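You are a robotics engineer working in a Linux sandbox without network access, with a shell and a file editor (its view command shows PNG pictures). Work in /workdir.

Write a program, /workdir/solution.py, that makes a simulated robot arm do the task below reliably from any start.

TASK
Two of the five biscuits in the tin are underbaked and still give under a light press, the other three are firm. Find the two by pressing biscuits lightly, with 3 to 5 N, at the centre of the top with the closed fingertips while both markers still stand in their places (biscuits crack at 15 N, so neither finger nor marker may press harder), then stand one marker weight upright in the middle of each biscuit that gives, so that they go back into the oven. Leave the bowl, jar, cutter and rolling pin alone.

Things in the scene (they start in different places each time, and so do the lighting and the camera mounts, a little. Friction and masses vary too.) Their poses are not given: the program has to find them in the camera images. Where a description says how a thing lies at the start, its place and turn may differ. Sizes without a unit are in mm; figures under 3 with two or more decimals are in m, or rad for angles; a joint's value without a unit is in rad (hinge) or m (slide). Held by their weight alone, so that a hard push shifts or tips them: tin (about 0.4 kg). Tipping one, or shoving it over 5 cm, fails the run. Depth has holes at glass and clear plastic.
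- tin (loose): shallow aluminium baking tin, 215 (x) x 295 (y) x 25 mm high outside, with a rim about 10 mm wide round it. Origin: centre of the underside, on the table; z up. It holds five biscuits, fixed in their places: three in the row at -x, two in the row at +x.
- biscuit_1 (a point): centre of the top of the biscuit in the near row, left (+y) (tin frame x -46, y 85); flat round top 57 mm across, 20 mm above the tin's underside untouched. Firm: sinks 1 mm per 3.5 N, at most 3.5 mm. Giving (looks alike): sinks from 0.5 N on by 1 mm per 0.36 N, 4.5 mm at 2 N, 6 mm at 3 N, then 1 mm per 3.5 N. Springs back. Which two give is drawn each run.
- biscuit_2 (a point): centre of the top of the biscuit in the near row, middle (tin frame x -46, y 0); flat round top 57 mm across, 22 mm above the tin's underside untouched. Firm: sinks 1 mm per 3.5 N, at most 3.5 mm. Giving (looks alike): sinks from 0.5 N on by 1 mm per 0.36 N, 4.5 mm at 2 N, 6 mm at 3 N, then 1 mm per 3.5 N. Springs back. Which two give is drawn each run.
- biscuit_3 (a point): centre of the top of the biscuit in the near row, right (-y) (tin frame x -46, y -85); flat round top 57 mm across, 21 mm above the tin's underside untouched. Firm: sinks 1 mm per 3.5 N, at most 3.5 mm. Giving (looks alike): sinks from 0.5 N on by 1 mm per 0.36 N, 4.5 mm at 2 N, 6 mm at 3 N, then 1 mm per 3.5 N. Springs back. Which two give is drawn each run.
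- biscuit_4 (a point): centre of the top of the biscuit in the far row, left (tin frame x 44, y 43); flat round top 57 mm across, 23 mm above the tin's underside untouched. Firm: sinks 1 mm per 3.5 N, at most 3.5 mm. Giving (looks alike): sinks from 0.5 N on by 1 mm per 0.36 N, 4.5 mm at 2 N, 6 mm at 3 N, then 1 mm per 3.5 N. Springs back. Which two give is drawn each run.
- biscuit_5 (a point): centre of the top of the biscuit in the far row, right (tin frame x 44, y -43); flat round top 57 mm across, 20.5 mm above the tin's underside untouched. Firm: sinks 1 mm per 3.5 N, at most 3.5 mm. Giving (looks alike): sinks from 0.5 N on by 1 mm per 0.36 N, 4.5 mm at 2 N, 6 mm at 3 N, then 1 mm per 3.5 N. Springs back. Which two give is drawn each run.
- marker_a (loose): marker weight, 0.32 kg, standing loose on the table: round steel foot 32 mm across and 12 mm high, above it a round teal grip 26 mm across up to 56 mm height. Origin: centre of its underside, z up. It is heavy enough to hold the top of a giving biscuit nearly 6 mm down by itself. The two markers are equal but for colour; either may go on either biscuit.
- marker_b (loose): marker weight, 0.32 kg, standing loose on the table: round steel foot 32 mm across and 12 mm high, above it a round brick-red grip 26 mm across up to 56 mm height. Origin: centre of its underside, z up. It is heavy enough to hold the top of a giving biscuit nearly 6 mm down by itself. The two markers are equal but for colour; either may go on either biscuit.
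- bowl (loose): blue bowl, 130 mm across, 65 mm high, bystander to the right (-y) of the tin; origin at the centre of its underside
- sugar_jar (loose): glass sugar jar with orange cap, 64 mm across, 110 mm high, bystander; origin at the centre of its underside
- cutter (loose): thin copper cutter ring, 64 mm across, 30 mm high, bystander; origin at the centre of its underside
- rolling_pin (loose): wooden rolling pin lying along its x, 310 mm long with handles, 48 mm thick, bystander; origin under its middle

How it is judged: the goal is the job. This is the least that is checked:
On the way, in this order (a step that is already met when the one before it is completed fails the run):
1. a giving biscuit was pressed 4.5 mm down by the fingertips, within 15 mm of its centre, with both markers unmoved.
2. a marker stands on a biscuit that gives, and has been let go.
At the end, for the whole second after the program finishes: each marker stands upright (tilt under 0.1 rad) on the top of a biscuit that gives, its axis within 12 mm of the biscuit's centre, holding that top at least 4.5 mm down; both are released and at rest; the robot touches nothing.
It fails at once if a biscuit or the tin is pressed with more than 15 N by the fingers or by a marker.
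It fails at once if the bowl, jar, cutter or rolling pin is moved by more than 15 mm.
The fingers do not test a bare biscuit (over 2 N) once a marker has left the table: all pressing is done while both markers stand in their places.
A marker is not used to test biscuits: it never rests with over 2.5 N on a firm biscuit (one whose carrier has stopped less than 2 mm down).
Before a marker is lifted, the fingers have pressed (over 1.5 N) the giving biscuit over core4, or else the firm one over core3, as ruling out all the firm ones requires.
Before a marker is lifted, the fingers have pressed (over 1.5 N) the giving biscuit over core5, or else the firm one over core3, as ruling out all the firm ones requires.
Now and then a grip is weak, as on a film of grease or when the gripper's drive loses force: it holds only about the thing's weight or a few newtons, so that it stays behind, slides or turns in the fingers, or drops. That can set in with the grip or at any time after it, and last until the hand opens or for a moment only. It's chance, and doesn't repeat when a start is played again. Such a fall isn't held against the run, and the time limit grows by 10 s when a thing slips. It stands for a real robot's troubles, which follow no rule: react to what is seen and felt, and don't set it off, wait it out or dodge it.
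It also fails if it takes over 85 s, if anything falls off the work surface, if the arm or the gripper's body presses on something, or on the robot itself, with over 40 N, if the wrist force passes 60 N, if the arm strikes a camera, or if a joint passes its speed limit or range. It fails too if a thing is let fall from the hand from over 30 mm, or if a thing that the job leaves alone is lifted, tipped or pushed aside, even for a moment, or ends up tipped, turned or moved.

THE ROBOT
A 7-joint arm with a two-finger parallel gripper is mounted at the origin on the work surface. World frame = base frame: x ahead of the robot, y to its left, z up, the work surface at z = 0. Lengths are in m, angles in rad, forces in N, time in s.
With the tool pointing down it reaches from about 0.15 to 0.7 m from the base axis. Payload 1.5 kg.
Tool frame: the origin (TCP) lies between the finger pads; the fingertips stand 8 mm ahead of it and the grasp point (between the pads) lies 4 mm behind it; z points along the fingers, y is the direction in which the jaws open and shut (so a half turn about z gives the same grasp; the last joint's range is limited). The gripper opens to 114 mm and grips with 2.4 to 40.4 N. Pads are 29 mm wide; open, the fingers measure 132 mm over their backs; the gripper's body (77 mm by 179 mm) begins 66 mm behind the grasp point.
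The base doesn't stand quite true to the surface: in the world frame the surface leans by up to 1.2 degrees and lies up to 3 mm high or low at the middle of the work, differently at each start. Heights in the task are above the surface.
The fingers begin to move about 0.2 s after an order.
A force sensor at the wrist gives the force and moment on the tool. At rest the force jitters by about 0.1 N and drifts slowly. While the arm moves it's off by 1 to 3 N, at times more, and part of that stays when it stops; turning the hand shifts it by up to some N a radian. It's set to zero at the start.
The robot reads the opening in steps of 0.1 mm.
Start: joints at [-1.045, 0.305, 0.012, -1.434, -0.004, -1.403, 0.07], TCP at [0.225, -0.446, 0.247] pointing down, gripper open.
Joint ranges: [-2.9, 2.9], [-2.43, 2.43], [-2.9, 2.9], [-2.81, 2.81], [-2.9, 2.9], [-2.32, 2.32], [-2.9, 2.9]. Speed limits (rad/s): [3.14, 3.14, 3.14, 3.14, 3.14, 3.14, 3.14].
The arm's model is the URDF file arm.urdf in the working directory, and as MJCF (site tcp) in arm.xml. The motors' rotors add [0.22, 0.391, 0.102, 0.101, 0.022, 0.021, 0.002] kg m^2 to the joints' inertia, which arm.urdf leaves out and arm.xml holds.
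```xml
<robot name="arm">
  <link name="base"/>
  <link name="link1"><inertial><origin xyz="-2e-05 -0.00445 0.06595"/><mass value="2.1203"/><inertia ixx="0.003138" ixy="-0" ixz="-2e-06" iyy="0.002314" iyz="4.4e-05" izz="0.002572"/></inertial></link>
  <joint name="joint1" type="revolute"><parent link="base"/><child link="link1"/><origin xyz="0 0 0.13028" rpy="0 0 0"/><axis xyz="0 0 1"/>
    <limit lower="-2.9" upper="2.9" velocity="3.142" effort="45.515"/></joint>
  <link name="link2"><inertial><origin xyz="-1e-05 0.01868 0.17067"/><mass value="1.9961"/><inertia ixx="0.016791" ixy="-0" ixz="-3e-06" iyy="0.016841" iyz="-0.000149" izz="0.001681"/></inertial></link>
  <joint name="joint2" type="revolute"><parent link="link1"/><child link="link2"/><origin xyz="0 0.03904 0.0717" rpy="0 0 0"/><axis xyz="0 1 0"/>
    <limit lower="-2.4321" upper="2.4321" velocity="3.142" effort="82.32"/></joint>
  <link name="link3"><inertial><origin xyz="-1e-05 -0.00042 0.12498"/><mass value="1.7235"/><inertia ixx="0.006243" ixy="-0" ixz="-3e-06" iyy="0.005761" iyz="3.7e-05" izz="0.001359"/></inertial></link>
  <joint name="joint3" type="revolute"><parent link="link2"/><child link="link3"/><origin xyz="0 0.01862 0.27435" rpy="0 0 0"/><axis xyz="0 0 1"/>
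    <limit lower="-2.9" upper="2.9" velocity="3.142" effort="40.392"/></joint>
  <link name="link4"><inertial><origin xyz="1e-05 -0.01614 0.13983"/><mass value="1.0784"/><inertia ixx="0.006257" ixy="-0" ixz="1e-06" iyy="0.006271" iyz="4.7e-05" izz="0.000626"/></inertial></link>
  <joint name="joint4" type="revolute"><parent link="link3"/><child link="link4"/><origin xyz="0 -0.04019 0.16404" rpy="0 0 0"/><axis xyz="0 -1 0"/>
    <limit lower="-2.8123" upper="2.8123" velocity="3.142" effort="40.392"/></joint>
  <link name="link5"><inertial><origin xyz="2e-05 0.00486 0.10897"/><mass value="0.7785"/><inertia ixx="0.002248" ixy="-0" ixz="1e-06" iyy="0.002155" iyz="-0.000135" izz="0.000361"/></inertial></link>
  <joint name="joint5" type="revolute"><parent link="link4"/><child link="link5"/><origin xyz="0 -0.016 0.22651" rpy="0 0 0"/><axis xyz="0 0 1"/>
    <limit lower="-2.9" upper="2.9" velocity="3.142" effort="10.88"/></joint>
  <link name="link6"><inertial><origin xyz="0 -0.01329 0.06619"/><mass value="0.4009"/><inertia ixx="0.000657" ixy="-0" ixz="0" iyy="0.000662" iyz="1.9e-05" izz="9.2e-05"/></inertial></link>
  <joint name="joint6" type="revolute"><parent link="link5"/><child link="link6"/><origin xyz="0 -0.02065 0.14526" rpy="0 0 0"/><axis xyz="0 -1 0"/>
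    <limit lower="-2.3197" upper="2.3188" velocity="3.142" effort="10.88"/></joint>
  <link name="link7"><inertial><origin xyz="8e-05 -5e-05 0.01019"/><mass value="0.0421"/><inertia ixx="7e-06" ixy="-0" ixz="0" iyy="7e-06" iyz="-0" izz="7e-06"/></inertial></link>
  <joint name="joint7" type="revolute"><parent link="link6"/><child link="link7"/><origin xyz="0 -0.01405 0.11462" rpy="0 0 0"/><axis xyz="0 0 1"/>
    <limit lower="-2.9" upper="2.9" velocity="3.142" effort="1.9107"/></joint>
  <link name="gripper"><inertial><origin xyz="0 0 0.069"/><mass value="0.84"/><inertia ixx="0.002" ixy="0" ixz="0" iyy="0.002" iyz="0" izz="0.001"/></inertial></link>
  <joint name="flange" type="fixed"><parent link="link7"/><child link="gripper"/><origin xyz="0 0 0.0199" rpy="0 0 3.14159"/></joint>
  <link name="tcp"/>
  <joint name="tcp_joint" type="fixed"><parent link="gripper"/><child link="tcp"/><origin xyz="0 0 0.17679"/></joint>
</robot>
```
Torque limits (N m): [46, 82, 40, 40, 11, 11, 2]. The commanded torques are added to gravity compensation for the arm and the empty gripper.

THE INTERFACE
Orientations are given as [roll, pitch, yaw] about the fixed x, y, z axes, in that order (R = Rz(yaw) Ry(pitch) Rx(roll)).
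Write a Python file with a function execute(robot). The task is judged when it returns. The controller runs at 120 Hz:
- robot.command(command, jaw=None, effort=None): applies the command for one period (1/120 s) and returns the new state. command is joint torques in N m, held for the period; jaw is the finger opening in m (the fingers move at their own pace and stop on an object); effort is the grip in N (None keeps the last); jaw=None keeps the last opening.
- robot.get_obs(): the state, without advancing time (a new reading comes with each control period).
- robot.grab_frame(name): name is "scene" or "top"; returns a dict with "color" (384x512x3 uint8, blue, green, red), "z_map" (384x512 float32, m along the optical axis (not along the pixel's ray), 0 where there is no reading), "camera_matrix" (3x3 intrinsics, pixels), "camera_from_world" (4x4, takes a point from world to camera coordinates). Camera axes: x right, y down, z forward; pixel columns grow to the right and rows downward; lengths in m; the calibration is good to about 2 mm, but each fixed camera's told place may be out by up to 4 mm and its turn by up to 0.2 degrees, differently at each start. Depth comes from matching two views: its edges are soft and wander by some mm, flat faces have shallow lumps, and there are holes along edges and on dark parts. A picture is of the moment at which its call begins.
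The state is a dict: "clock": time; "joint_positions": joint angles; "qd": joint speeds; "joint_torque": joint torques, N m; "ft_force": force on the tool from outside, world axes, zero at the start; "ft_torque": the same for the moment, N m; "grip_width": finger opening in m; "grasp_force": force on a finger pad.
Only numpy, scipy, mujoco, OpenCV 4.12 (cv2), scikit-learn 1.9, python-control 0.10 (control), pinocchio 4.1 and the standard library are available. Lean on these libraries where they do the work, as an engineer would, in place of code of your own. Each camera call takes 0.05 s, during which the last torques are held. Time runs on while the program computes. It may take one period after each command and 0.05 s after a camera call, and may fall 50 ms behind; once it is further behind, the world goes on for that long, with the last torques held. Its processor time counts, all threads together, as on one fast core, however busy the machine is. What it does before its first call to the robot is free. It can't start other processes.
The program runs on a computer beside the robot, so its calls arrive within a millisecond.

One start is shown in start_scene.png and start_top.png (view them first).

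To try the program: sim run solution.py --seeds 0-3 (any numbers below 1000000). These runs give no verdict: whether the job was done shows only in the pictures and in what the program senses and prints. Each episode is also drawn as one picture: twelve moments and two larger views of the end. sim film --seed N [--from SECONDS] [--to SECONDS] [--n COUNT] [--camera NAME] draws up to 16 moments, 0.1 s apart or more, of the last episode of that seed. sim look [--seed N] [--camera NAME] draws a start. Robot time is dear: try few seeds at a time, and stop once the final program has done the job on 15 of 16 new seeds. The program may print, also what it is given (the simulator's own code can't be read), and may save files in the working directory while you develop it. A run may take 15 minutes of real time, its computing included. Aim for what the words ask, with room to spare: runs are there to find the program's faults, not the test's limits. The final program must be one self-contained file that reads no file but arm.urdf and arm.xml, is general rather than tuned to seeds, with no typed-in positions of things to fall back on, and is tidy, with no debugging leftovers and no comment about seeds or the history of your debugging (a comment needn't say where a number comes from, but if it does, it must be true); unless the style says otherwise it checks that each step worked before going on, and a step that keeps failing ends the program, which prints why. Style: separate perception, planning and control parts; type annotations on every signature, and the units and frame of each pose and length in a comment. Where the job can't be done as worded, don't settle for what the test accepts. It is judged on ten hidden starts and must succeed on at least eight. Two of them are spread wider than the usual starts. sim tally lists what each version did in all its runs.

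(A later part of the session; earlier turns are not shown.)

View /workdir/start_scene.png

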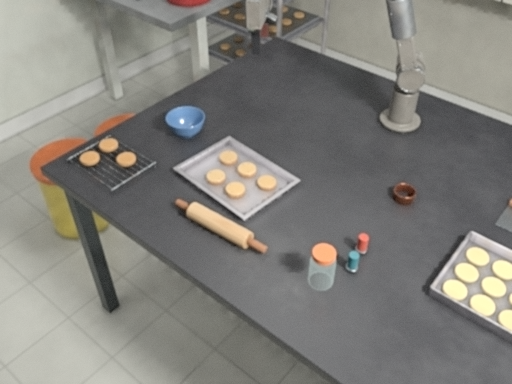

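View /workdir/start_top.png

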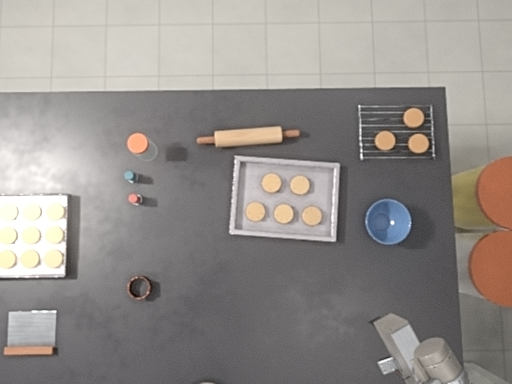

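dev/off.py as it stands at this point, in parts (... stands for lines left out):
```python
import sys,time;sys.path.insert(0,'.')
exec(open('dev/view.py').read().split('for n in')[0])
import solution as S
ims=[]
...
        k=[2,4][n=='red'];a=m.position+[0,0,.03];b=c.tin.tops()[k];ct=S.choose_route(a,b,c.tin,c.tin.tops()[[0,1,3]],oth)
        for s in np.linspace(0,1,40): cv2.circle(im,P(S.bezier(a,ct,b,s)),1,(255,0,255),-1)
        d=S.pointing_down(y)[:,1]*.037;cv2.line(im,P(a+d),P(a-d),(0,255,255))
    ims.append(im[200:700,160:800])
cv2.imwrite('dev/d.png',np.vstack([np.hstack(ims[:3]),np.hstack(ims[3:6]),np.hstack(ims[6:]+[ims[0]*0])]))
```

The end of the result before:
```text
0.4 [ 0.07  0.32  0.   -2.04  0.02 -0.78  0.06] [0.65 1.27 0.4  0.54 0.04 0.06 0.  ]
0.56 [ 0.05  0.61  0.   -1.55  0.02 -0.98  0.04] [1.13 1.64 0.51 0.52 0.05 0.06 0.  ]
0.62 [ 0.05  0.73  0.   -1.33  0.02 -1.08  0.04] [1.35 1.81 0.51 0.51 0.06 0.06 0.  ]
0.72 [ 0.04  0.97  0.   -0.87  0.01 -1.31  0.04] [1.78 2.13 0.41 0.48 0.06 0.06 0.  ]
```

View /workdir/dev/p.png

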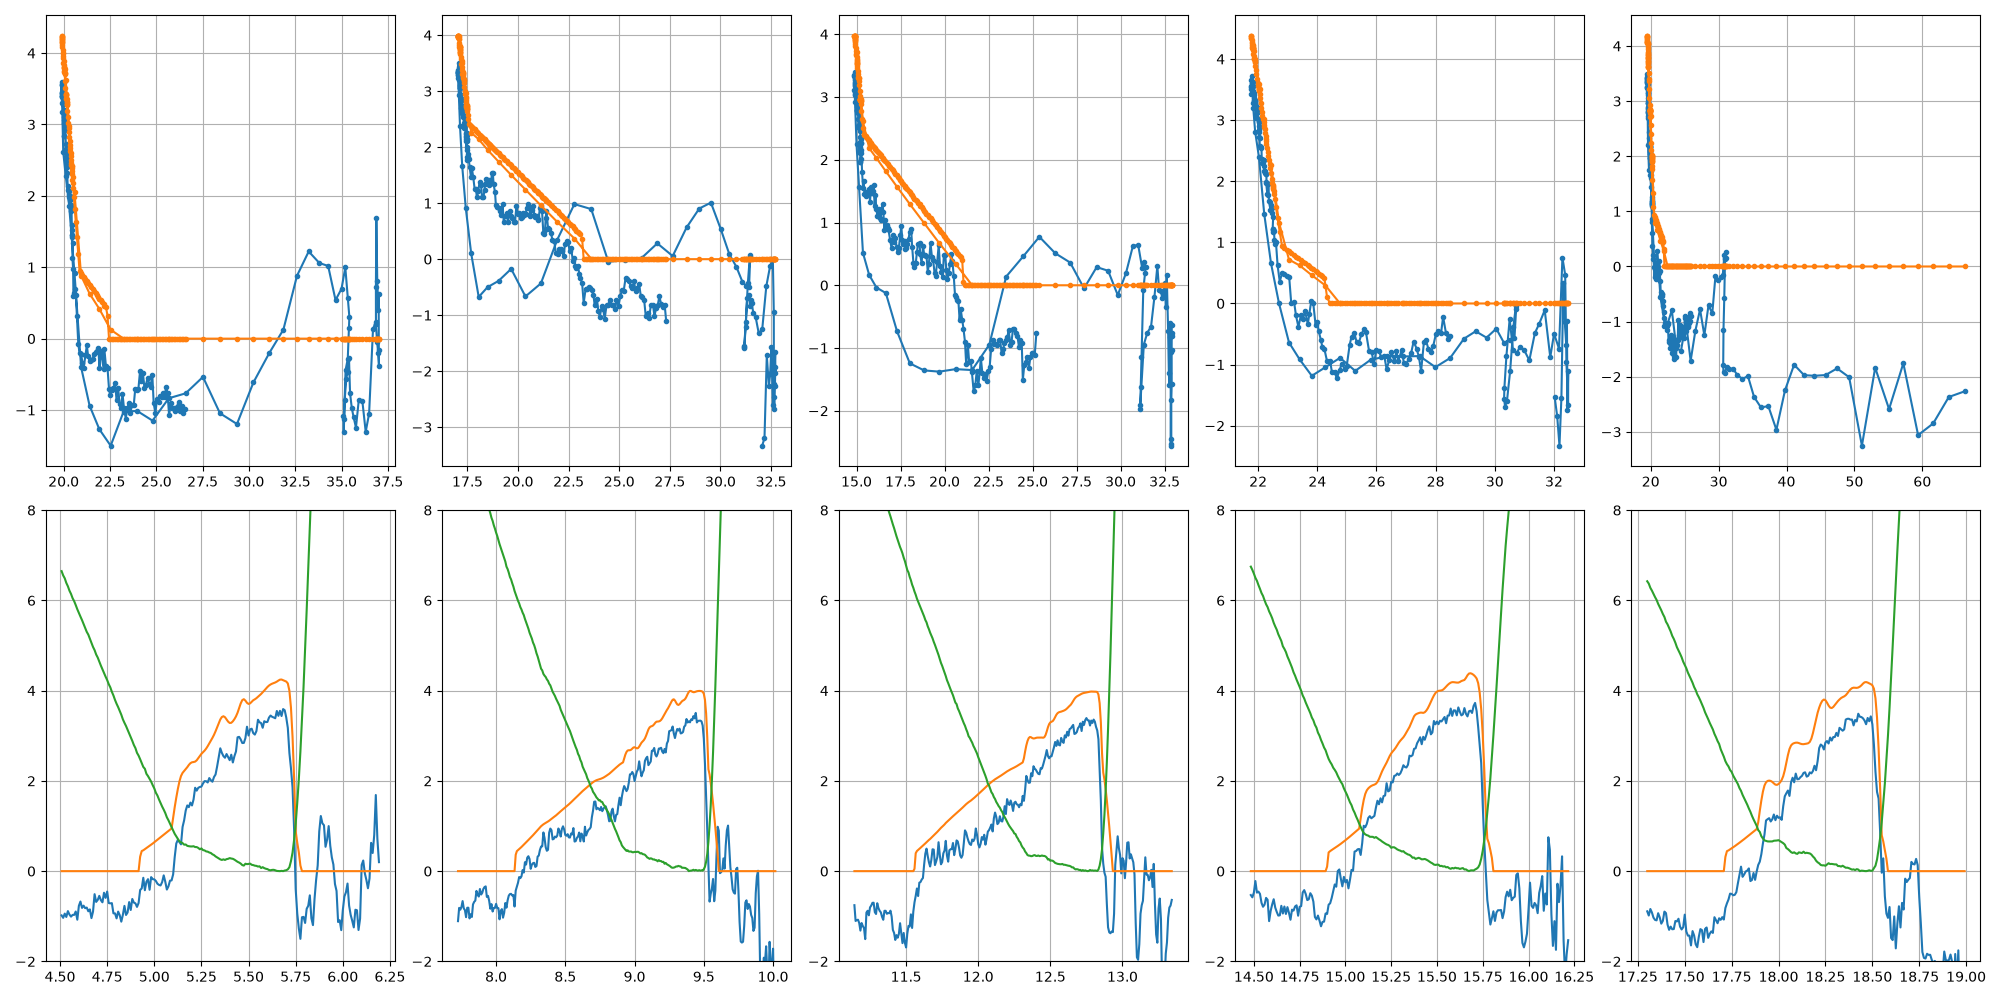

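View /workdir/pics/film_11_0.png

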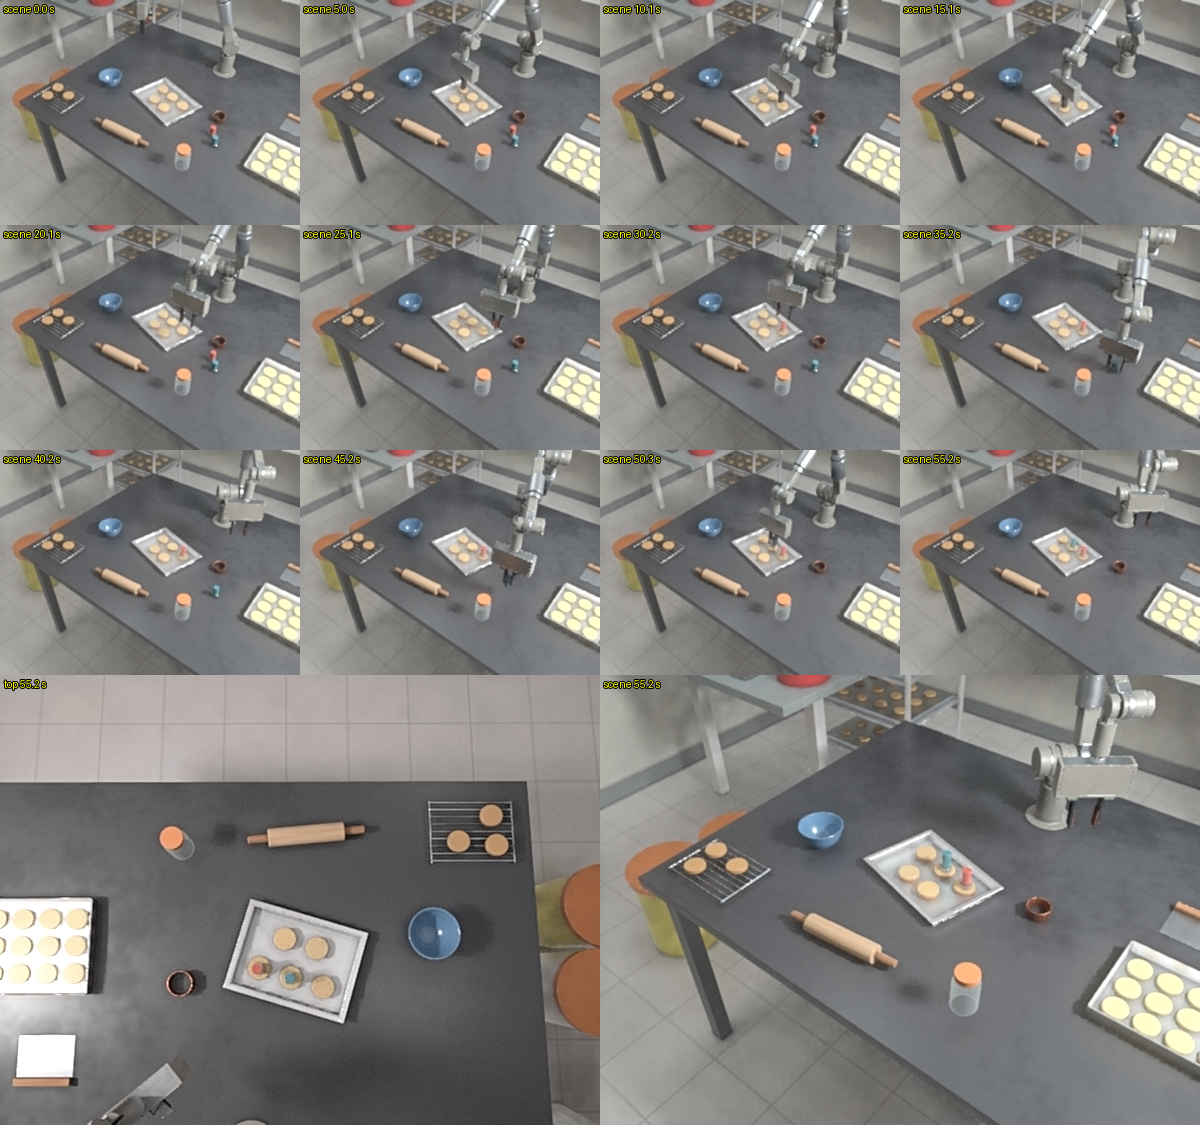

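```bash
cd /workdir; python3 - <<'E'
s=open('solution.py').read()
def rep(a,b):
    global s
    assert s.count(a)==1,(s.count(a),a)
    s=s.replace(a,b)
def between(a,b,new):
    global s
    i=s.index(a);j=s.index(b,i) if b else len(s);s=s[:i]+new+s[j:]
rep("FIRM_SINK = 0.0011                          # m, a firm top under PRESS_FORCE\n","")
rep("MARKER_HEIGHT = 0.056                       # m\n","GRIP_MIDDLE = 0.034                         # m above a marker's underside\n")
rep("from typing import","from math import comb\nfrom typing import")
rep("from dataclasses import dataclass\n","from dataclasses import dataclass\nfrom itertools import product\n")
rep("from scipy.spatial import cKDTree","from scipy.spatial import KDTree")
rep("Array = np.ndarray\n","Array = np.ndarray\nPose = tuple[Array, Array]      # fingertip position (m) and tool orientation (3x3), table frame\n")
rep('''    raised = (height > 0.012) & (np.abs(cloud[..., 2] - height) < 0.01) & (height < 0.125)
''','''    highest = cv2.dilate(height, np.ones((9, 9)))
    raised = (height > 0.012) & (np.abs(cloud[..., 2] - height) < 0.01) & (highest < 0.14)      # not the arm
''')
rep("(red < 170) & (np.abs(height) < 0.018))","(height > -0.018) & (highest < 0.035))")
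between("TRAVEL_HEIGHT = 0.135","# ---------------------------------------------------------------------------------------------\n# Control",'''TRAVEL_HEIGHT = 0.135           # m, fingertips above the table: over the jar
CARRY_HEIGHT = 0.086            # m, fingertips: a marker clears the rim however far it has slid
GRASP_HEIGHTS = (0.020, 0.034)  # m, fingertips above the marker's underside: deep, or clear of neighbours
OPENINGS = (0.056, 0.044)       # m, jaws around a marker: roomy, or tight
REACH = (0.22, 0.73)            # m from the base axis
GIVES_FROM = 0.0045             # m of travel under PRESS_FORCE


@dataclass
class Grasp:
    pose: Pose          # m, table frame
    opening: float      # m
    height: float       # m, fingertips above the marker's underside, along its axis


def pointing_down(yaw: float) -> Array:
    """Tool orientation (table frame) with the fingers down and tool x at yaw (rad)."""
    return turn(yaw) @ np.diag([1.0, -1.0, -1.0])


def azimuth(point: Array) -> float:
    """Bearing (rad) of a point (m, table frame) from the base."""
    return float(np.arctan2(point[1], point[0]))


def above(point: Array, height: float) -> Array:
    """The point (m, table frame) moved to z = height (m)."""
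    return np.append(point[:2], height)


def distances(points: Array, centre: Array) -> Array:
    """Sideways distances (m) of points (..., 3) from centre (m, table frame)."""
    return np.linalg.norm(points[..., :2] - centre[:2], axis=-1)


def bezier(points: Array, shares: Array) -> Array:
    """Points (..., S, 3) at shares (S, 0..1) along curves with control points (..., N, 3) (m, table frame)."""
    degree = points.shape[-2] - 1
    basis = [comb(degree, k) * shares ** k * (1 - shares) ** (degree - k) for k in range(degree + 1)]
    return np.transpose(basis) @ points


def sample_path(start: Pose, end: Pose, shares: Array, via: Array | None = None) -> list[Pose]:
    """Poses at shares (0..1) of the way, straight or curved by control points via (m, table frame).

    The hand never turns through facing the base, where the last joint's range ends.
    """
    first, last = (Rotation.from_matrix(turn(-azimuth(position)) @ rotation @ pointing_down(0.0)).as_euler("xyz")
                   + azimuth(position) * UP for position, rotation in (start, end))
    rotations = Rotation.from_euler("xyz", first + shares[:, None] * (last - first)).as_matrix()
    points = np.vstack([start[0], end[0]] if via is None else [start[0], via, end[0]])
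    return list(zip(bezier(points, shares), rotations @ pointing_down(0.0)))


def hand_clearance(pose: Pose, opening: float, obstacles: Array) -> float:
    """Least distance (m) from the hand, jaws at opening (m), to the table and to obstacle points."""
    position, rotation = pose
    finger = opening / 2 + 0.009
    boxes = np.array([                                                      # opposite corners (m, tool frame)
        [[-0.015, -finger, -0.03], [0.015, finger, 0.0]],                   # pads
        [[-0.02, -finger - 0.01, -0.078], [0.02, finger + 0.01, -0.03]],    # finger roots
        [[-0.039, -0.09, -0.25], [0.039, 0.09, -0.078]],                    # body
        [[-0.1, -0.03, -0.15], [0.0, 0.03, -0.078]]])                       # bracket on the body's side
    local = ((obstacles[distances(obstacles, position) < 0.2] - position) @ rotation)[:, None]
    gaps = np.maximum(np.maximum(boxes[:, 0] - local, local - boxes[:, 1]), 0)
    lowest = position[2] + (boxes * rotation[2]).min(1).sum(1).min()
    return float(np.linalg.norm(gaps, axis=-1).min(initial=lowest))


def choose_yaw(positions: list[Array], opening: float, obstacles: Array, preferred: float) -> tuple[float, float]:
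    """A roomy yaw (rad) near the preferred one at all fingertip positions (m, table frame); its clearance (m)."""
    yaws = preferred + np.radians(np.arange(-180, 181, 10))
    yaws = yaws[np.abs(yaws - azimuth(positions[0])) < 2.2]
    room = np.array([min(hand_clearance((position, pointing_down(yaw)), opening, obstacles)
                         for position in positions) for yaw in yaws])
    best = np.argmax(np.minimum(room, 0.02) - 0.002 * np.abs(yaws - preferred))
    return float(yaws[best]), float(room[best])


def plan_grasp(marker: Marker, obstacles: Array, preferred: float) -> tuple[Grasp, float]:
    """A grasp from above of an upright marker, and its yaw (rad), near the preferred one."""
    for needed, opening, height in product((0.012, 0.002), OPENINGS, GRASP_HEIGHTS):    # m
        position = marker.position + height * UP
        yaw, room = choose_yaw([position], opening, obstacles, preferred)
        if room > needed:
            return Grasp((position, pointing_down(yaw)), opening, height), yaw
    raise TaskError("there is no room for the fingers around a marker")


def plan_route(start: Array, end: Array, tin: Tin, firm: Array, obstacles: Array) -> Array:
    """Two control points of the curve to carry a marker along from start to end (m, table frame).

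    It keeps clear of tall things, and passes over as little of the tin, of the firm
    biscuits (tops, m, table frame) and of low things as it can.
    """
    arms = [np.zeros(3)] + [turn(yaw) @ [length, 0, 0] for length in (0.1, 0.2, 0.3)
                            for yaw in np.radians(np.arange(0, 360, 30))]
    controls = np.array([[start, start + a, end + b, end] for a, b in product(arms, arms)])
    curves = bezier(controls, np.linspace(0, 1, 41))[..., :2]
    steps = np.linalg.norm(np.diff(curves, axis=1), axis=-1)
    cell = 0.005                                    # m
    keys = np.round(curves[:, 1:] / cell)
    _, first, index = np.unique(keys @ [1, 1000], return_index=True, return_inverse=True)
    points = cell * keys.reshape(-1, 2)[first]

    def intrusion(things: Array, margin: float) -> Array:
        """How deep (0..1) each point lies within margin (m) of the things (m, table frame)."""
        distance = KDTree(things[:, :2]).query(points, distance_upper_bound=margin)[0]
        return 1 - np.minimum(distance, margin) / margin

    radius = np.linalg.norm(points, axis=-1)
    price = (1 + 4 * tin.covers(points, 0.016) + 20 * intrusion(firm, 0.055)
             + 20 * intrusion(obstacles[~tin.covers(obstacles, 0.01)], 0.04)
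             + 300 * intrusion(obstacles[obstacles[:, 2] > 0.04], 0.05) ** 2
             + 300 * intrusion(obstacles[obstacles[:, 2] > CARRY_HEIGHT - 0.01], 0.08) ** 2
             + 1000 * ((radius < REACH[0]) | (radius > REACH[1])))
    return controls[(price[index.reshape(steps.shape)] * steps).sum(1).argmin(), 1:3]


def bare_table(point: Array, tin: Tin, obstacles: Array, margin: float) -> bool:
    """Whether nothing stands within margin (m) of a point (m, table frame)."""
    return not tin.covers(point, margin) and distances(obstacles, point).min(initial=1.0) > margin


def plan_righting(marker: Marker, tin: Tin, obstacles: Array,
                  reachable: Callable[[list[Pose]], bool]) -> tuple[Grasp, Pose]:
    """A slanted grasp of a lying marker, and the pose (m, table frame) that stands it on the bare table."""
    sideways = np.cross(UP, marker.axis)
    spots = [marker.position + [x, y, 0] for x, y in product(np.arange(-0.24, 0.25, 0.04), repeat=2)]
    spots = [spot for spot in spots if 0.35 < np.linalg.norm(spot) < 0.62 and bare_table(spot, tin, obstacles, 0.06)]
    spots.sort(key=lambda spot: np.linalg.norm(spot - marker.position))
    # The foot is wider than the grip, so a lying marker points a little downwards.
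    raise_up = Rotation.from_rotvec(-np.radians(94) * sideways).as_matrix()
    for opening, slant, flip in product(OPENINGS, np.radians([35, 48, 22]), (np.pi, 0.0)):
        rotation = Rotation.from_rotvec(slant * sideways).as_matrix() @ pointing_down(azimuth(marker.axis) + flip)
        grasp = Grasp((marker.position + (0.004 + 0.015 * np.sin(slant)) * UP, rotation), opening, GRIP_MIDDLE)
        over = (above(marker.position, TRAVEL_HEIGHT), rotation)
        if hand_clearance(grasp.pose, opening, obstacles) < 0.002 or not reachable([over, grasp.pose]):
            continue
        for spot, yaw in product(spots[:4], np.radians([0, 45, -45, 90, -90, 135, -135, 180])):
            stand = (above(spot, GRIP_MIDDLE), turn(yaw) @ raise_up @ rotation)
            if (hand_clearance(stand, opening, obstacles) > 0.012
                    and reachable([over, (above(spot, TRAVEL_HEIGHT), stand[1]), stand])):
                return grasp, stand
    raise TaskError("a marker has fallen over where the hand cannot stand it up")


''')
rep("def forward(self, joints: Array) -> tuple[Array, Array]:","def forward(self, joints: Array) -> Pose:")
rep("def pose(self) -> tuple[Array, Array]:","def pose(self) -> Pose:")
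between("    def trace(self","    def dynamics",'''    def trace(self, joints: Array, end: Pose, via: Array | None = None) -> Array | None:
        """Joints (rad) at even shares of the way from joints to a pose, or None if the arm cannot follow."""
        path = [joints]
        for position, rotation in sample_path(self.forward(joints), end, np.linspace(0, 1, 17)[1:], via):
            path.append(self.inverse(position, rotation, path[-1], 3))
            if (np.linalg.norm(self.forward(path[-1])[0] - position) > 0.001
                    or np.abs(path[-1] - path[-2]).max() > 0.45
                    or (np.abs(path[-1]) > self.model.jnt_range[:, 1] - 0.08).any()):
                return None
        return np.array(path)

''')
rep('''    def force(self, periods''','''    @property
    def grip_is_weak(self) -> bool:
        return self.state["grasp_force"] < 0.7 * GRIP_EFFORT

    def force(self, periods''')
rep('''        gain = mass + np.diag([0, 0, 0, 0, 0.01, 0.01, 0.003])
''','''        # The gains follow the inertia, up to what the rotors stand without chatter.
        gain = mass * min(1.0, 1.55 / mass[1, 1]) + np.diag([0, 0, 0, 0, 0.01, 0.01, 0.003])
''')
between("    def move(self","    def set_jaw",'''    def can_reach(self, poses: list[Pose]) -> bool:
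        """Whether the arm can go straight through the poses (m, table frame) in turn."""
        joints = self.joints
        for pose in poses:
            path = self.kinematics.trace(joints, pose)
            if path is None:
                return False
            joints = path[-1]
        return True

    def move(self, position: Array, rotation: Array | None = None, speed: float = 0.5,
             via: Array | None = None, stop: Callable[[], bool] | None = None) -> bool:
        """Move the fingertips to a pose (m, table frame) at up to speed (m/s); False if stop() cut it short.

        The path is straight, or curved by the control points via (m, table frame).
        """
        start = self.pose
        end = (position, start[1] if rotation is None else rotation)
        path = self.kinematics.trace(self.joints, end, via)
        if path is None:
            raise TaskError(f"the arm cannot reach {np.round(position, 3)} m")
        knots = np.linspace(0, 1, len(path))
        curve = CubicSpline(knots, path)

        # Minimum-jerk timing, stretched to the limits on tool speed, tool acceleration and joint speed.
        times = np.linspace(0, 1, 41)
        points = np.array([pose[0] for pose in sample_path(start, end, smooth(times), via)])
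        duration = max(40 * np.linalg.norm(np.diff(points, axis=0), axis=1).max() / speed,
                       40 * np.sqrt(np.linalg.norm(np.diff(points, 2, axis=0), axis=1).max() / 1.5),
                       40 * np.abs(np.diff(curve(smooth(times)), axis=0)).max() / 1.8, 0.3)

        time, rate = 0.0, 1.0
        while time < 1 and rate > 0:
            if rate < 1 or (stop is not None and stop()):
                rate -= DT * 1.5 / speed
            time = min(time + max(rate, 0) * DT / duration, 1.0)
            self.step(curve(smooth(time)))
        return rate == 1

    def rise(self, height: float) -> None:
        """Move the fingertips straight up to height (m, table frame) if they are below it."""
        position = self.pose[0]
        if position[2] < height - 0.001:
            self.move(above(position, height), speed=0.3)

    def press(self, target: float, lowest: float, speed: float, bare: bool = False) -> Array | None:
        """Lower the tool at up to speed (m/s) until it is pushed back steadily with target (N).

        With bare fingertips the two pads feel the push too, and are averaged with the wrist.
        Returns rows of fingertip height (m, table frame), push (N) and pad force (N), or None
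        if the fingertips reach lowest (m, table frame), a held marker is lost, or the push never settles.
        """
        self.wait(0.3)
        zero = self.force(18)[2]
        position, rotation = self.pose
        record, velocity, steady = [], 0.0, 0.0
        for _ in range(round(8 / DT)):
            push, pad = self.force(4)[2] - zero, self.state["grasp_force"]
            if bare:
                push = (push + 2 * pad) / 2
            record.append((self.tip[2], push, pad))
            steady = steady + DT if abs(push - target) < 0.5 else 0.0
            if steady > 0.2:
                return np.array(record)
            if position[2] < lowest or not (bare or self.holding):
                break
            wanted = speed if push < 0.25 * target else min(0.003 * (target - push), speed)
            velocity += np.clip(wanted - velocity, -0.5 * DT, 0.1 * DT)
            position = position - velocity * DT * UP
            self.step(self.kinematics.inverse(position, rotation, self.joints, 2))
        return None

''')
rep("from scipy.spatial import KDTree","from scipy.interpolate import CubicSpline\nfrom scipy.spatial import KDTree")
rep('''class Kinematics:''','''def smooth(time: Array | float) -> Array | float:
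    """Minimum-jerk share of the way (0..1) at a share of the time (0..1)."""
    return time ** 3 * (10 - 15 * time + 6 * time ** 2)


class Kinematics:''')
between("def blend(","# ---------------------------------------------------------------------------------------------\n# Task","")
between("CENTRED = 0.007","class Job",'''CENTRED = 0.007             # m, marker axis to biscuit centre as the camera sees them
GOOD_ENOUGH = 0.011         # m, the same once there is no time left to better it
LAST_START = 68.0           # s, latest start of a move that only betters the centring
MAX_TRIES = 5               # per marker


''')
between("    def press_biscuits","def execute",'''    def press_biscuits(self) -> list[int]:
        """Press each biscuit with the closed fingertips and return the two that give."""
        arm, tops = self.arm, self.tin.tops()
        order = [2, 1, 0, 3, 4]
        tall = self.obstacles[self.obstacles[:, 2] > 0.04]
        yaw, room = choose_yaw(list(tops), 0.0, tall, azimuth(self.tin.origin))
        if room < 0.005:
            raise TaskError("there is no room for the hand over the biscuits")
        arm.jaw = 0.0
        arm.move(above(tops[order[0]], TRAVEL_HEIGHT), pointing_down(yaw))
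        arm.set_jaw(0.0)
        if arm.state["grip_width"] > 0.003:
            raise TaskError("the fingers do not close")

        hover = 0.014                           # m above a top: allows for the cameras' error
        for _ in range(2):
            gives, offsets = np.zeros(5), np.zeros(5)       # m: travel of each top, height felt minus seen
            for index in order:
                arm.move(tops[index] + hover * UP)
                record = arm.press(PRESS_FORCE, tops[index, 2] - 0.018, 0.01, bare=True)
                if record is None or record[-1, 2] < 0.5:
                    raise TaskError(f"biscuit {index + 1} was not felt where it was seen")
                heights, pushes, pads = record.T
                touch = heights[len(pads) - 1 - np.argmax(pads[::-1] < 0.1)]
                gives[index], offsets[index] = touch - heights[-1], touch - tops[index, 2]
                print(f"biscuit {index + 1} gave {1000 * gives[index]:.1f} mm under {pushes[-12:].mean():.1f} N")
                hover = offsets[index] + 0.007
                arm.rise(tops[:, 2].max() + hover)
            giving = np.flatnonzero(gives > GIVES_FROM).tolist()
            if len(giving) == 2:
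                # Touch gives the height of the surface better than the cameras do.
                self.kinematics.world_from_table[2, 3] += np.median(offsets)
                return giving
        raise TaskError("the presses do not single out two giving biscuits")

    def obstacles_for(self, marker: Marker) -> Array:
        """The obstacle points (m, table frame) that are not the marker itself."""
        keep = np.ones(len(self.obstacles), bool)
        for along in (-0.022, 0.0, 0.012):      # m along the axis
            keep &= distances(self.obstacles, marker.position + along * marker.axis) > 0.027
        return self.obstacles[keep]

    def take(self, grasp: Grasp) -> bool:
        """Come down on a marker and close the fingers; False if it is not between them."""
        arm = self.arm
        arm.rise(TRAVEL_HEIGHT)
        arm.jaw = grasp.opening
        arm.move(above(grasp.pose[0], TRAVEL_HEIGHT), grasp.pose[1])
        zero = arm.force(12)
        if not arm.move(*grasp.pose, 0.15, stop=lambda: np.linalg.norm(arm.force(5) - zero) > 7):
            return False
        arm.set_jaw(0.0)
        return arm.holding

    def set_down(self, height: float) -> bool:
        """Lower the held marker until it stands, with the fingertips expected at height (m, table frame)."""
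        return self.arm.press(MARKER_WEIGHT + 0.6, height - 0.008, 0.025) is not None

    def transfer(self, marker: Marker, target: int, giving: list[int]) -> str | None:
        """Carry an upright marker to the target biscuit; returns what went wrong, if anything."""
        arm, tops, others = self.arm, self.tin.tops(), self.obstacles_for(marker)
        grasp, yaw = plan_grasp(marker, others, (azimuth(marker.position) + azimuth(tops[target])) / 2)
        place = tops[target] + self.aim + (grasp.height - GIVING_SINK) * UP
        yaw, room = choose_yaw([place], OPENINGS[0], others[others[:, 2] > 0.035], yaw)
        if room < 0.002:
            raise TaskError(f"there is no room for the hand over biscuit {target + 1}")
        start, end = above(marker.position, CARRY_HEIGHT), above(place, CARRY_HEIGHT)
        via = plan_route(start, end, self.tin, np.delete(tops, giving, axis=0), others)

        def losing_it() -> bool:
            return not arm.holding or (arm.grip_is_weak and bare_table(arm.tip, self.tin, others, 0.045))

        if not self.take(grasp):
            trouble = "the grasp missed"
        elif (arm.move(start, speed=0.15, stop=losing_it)
              and arm.move(end, pointing_down(yaw), 0.28, via, losing_it)):
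            trouble = None if self.set_down(place[2]) else "it was not felt to land"
        elif arm.holding and self.set_down(grasp.height):
            trouble = "the grip weakened, so it was put down"
        else:
            trouble = "it slipped out of the fingers"
        arm.set_jaw(grasp.opening)
        return trouble

    def stand_up(self, marker: Marker) -> str:
        """Stand a lying marker on the table again; returns what happened."""
        arm = self.arm
        grasp, stand = plan_righting(marker, self.tin, self.obstacles_for(marker), arm.can_reach)
        outcome = "it was not stood up again"
        if self.take(grasp):
            arm.rise(TRAVEL_HEIGHT)
            arm.move(above(stand[0], TRAVEL_HEIGHT), stand[1], 0.28)
            arm.move(stand[0] + 0.025 * UP, speed=0.2)
            if self.set_down(stand[0][2]):
                outcome = "it was stood up again"
        arm.set_jaw(grasp.opening)
        return outcome

    def offset(self, name: str, index: int) -> Array:
        """Sideways offset (m, table frame) of the named marker from a biscuit's centre."""
        return above(self.markers[name].position - self.tin.tops()[index], 0.0)

    def next_move(self, giving: list[int]) -> tuple[str, int] | None:
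        """The marker to move next and its biscuit, or None if both stand in place."""
        def distance(pair: tuple[str, int]) -> float:
            return float(np.linalg.norm(self.offset(*pair)))

        # The square root favours the pairing that leaves a placed marker where it is.
        pairs = min((list(zip(MARKERS, order)) for order in (giving, giving[::-1])),
                    key=lambda pairing: sum(np.sqrt(distance(pair)) for pair in pairing))
        tolerance = CENTRED if self.arm.state["clock"] < LAST_START else GOOD_ENOUGH
        waiting = [pair for pair in pairs if not self.markers[pair[0]].upright or distance(pair) > tolerance]
        # A marker that is already on its biscuit is centred last.
        return min(waiting, key=lambda pair: (distance(pair) < GOOD_ENOUGH, distance(pair)), default=None)

    def run(self) -> None:
        giving = self.press_biscuits()
        print(f"biscuits {giving[0] + 1} and {giving[1] + 1} give")
        tries = dict.fromkeys(MARKERS, 0)
        while (move := self.next_move(giving)) is not None:
            name, target = move
            tries[name] += 1
            if tries[name] > MAX_TRIES:
                raise TaskError(f"the {name} marker is not in place after {MAX_TRIES} tries")
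            marker = self.markers[name]
            outcome = self.transfer(marker, target, giving) if marker.upright else self.stand_up(marker)
            self.look()
            if outcome is None:
                miss = self.offset(name, target)
                outcome = f"set down {1000 * np.linalg.norm(miss):.1f} mm from the centre of biscuit {target + 1}"
                if np.linalg.norm(miss) < GOOD_ENOUGH:
                    self.aim -= 0.7 * miss
            print(f"{self.arm.state['clock']:.1f} s, {name} marker: {outcome}")
        print("both markers stand on the biscuits that give")


''')
open('solution.py','w').write(s)
s=open('dev/off.py').read()
between("        oth=","    ims.append",'''        j=S.Job.__new__(S.Job);j.obstacles=O;oth=j.obstacles_for(m);t=time.process_time();g,y=S.plan_grasp(m,oth,.3);t1=time.process_time()
        k=[1,4][n=='red'];a=m.position+[0,0,.03];b=c.tin.tops()[k];ct=S.plan_route(a,b,c.tin,c.tin.tops()[[0,2,3]],oth);print('   ',n,y,g.opening,g.height,S.hand_clearance(g.pose,g.opening,oth),t1-t,time.process_time()-t1)
        for p in S.bezier(np.vstack([a,ct,b]),np.linspace(0,1,40)): cv2.circle(im,P(p),1,(255,0,255),-1)
        d=S.pointing_down(y)[:,1]*.037;cv2.line(im,P(a+d),P(a-d),(0,255,255))
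''')
open('dev/off.py','w').write(s)
E
python3 dev/off.py | grep -v Tin
cat > dev/right.py <<'E'
import sys,time;sys.path.insert(0,'.')
exec(open('dev/view.py').read().split('for n in')[0])
import solution as S
dd=D[0];V={n:S.View.from_frames([f[n] for f in dd]) for n in("top","scene")};c=S.Calibration(V);O=S.find_obstacles(c.apply('top',V['top']))
k=S.Kinematics();q=np.array([-1.045, 0.305, 0.012, -1.434, -0.004, -1.403, 0.07])
q=k.trace(q,(S.turn(.7)@[.27,0,.165],S.pointing_down(.7)))[-1];print(q)
for r in(.72,.74,.76,.78):print(r,k.trace(q,(np.array([r,0,.135]),S.pointing_down(0))) is not None)
a=S.Arm.__new__(S.Arm);a.kinematics=k;a.joints=q
for p in([.3,0],[.3,.15],[.46,.12],[.62,.1],[.68,-.05],[.45,.35]):
    out=[]
    for y in range(0,360,30):
        m=S.Marker(np.array([*p,0.]),S.turn(np.radians(y))[:,0]);t=time.process_time()
        try:g,st=S.plan_righting(m,c.tin,O,a.can_reach);out.append(f"{np.degrees(np.arccos(-g.pose[1][2,2])):.0f}/{time.process_time()-t:.2f}")
        except S.TaskError: out.append(f'X/{time.process_time()-t:.2f}')
    print(p,*out)
E
python3 dev/right.py
```

View /workdir/dev/d.png

```text
    teal 0.3 0.056 0.02 0.020000000000000035 0.006112757999999996 0.01981175200000007
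    red 0.3 0.056 0.02 0.020000000000000035 0.005426698000000174 0.0183152929999999
    teal 0.3 0.056 0.02 0.020000000000000035 0.00517845799999983 0.016767924000000045
    red 0.3 0.056 0.02 0.020000000000000035 0.004428148999999992 0.018899171999999798
    teal 0.3 0.056 0.02 0.020000000000000035 0.005568307999999966 0.015954633999999857
    red 0.3 0.056 0.02 0.020000000000000035 0.004111838000000034 0.01697453400000004
    teal 0.3 0.056 0.02 0.020000000000000035 0.006902828000000305 0.0193881819999997
    red 0.3 0.056 0.02 0.020000000000000035 0.006445006999999947 0.019208213000000196
    teal 0.3 0.056 0.02 0.020000000000000035 0.006962997000000026 0.016911742999999646
    red 0.3 0.056 0.02 0.020000000000000035 0.005130518000000084 0.015213363999999618
    teal 0.12546707480056704 0.056 0.02 0.020000000000000035 0.0060853170000001455 0.016030064000000177
    red -0.04906585039886591 0.056 0.02 0.020000000000000035 0.005986978000000143 0.01603357300000008
    teal 0.3 0.056 0.02 0.020000000000000035 0.005532488000000058 0.014397194999999918
    red 0.3 0.056 0.02 0.020000000000000035 0.0055891680000002 0.015593564000000004
    teal -0.04906585039886591 0.056 0.02 0.020000000000000035 0.005185518000000222 0.01677258299999984
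    red 1.1726646259971647 0.056 0.02 0.013318994824018104 0.0054159780000002655 0.01655091300000011
[ 0.8095 -0.1668  0.012  -2.1531  0.0022 -1.1552  0.1204]
0.72 True
0.74 True
0.76 True
0.78 False
[0.3, 0] 48/0.04 48/0.03 35/0.02 35/0.02 35/0.02 22/0.03 X/0.04 35/0.02 35/0.02 35/0.02 48/0.03 48/0.03
[0.3, 0.15] 48/0.04 48/0.04 48/0.04 35/0.02 35/0.02 35/0.02 22/0.04 22/0.03 35/0.02 35/0.02 48/0.04 48/0.04
[0.46, 0.12] X/0.08 X/0.08 X/0.06 X/0.08 X/0.09 X/0.10 X/0.04 35/0.04 48/0.07 48/0.04 48/0.04 35/0.02
[0.62, 0.1] X/0.04 X/0.04 35/0.02 35/0.02 48/0.04 48/0.04 35/0.02 48/0.06 35/0.03 48/0.05 35/0.03 35/0.02
[0.68, -0.05] X/0.02 X/0.02 X/0.10 35/0.02 35/0.02 48/0.04 35/0.02 48/0.04 35/0.03 35/0.02 X/0.07 X/0.02
[0.45, 0.35] 35/0.02 X/0.08 X/0.08 35/0.02 48/0.04 35/0.02 35/0.02 35/0.02 35/0.02 35/0.02 35/0.03 48/0.04
```

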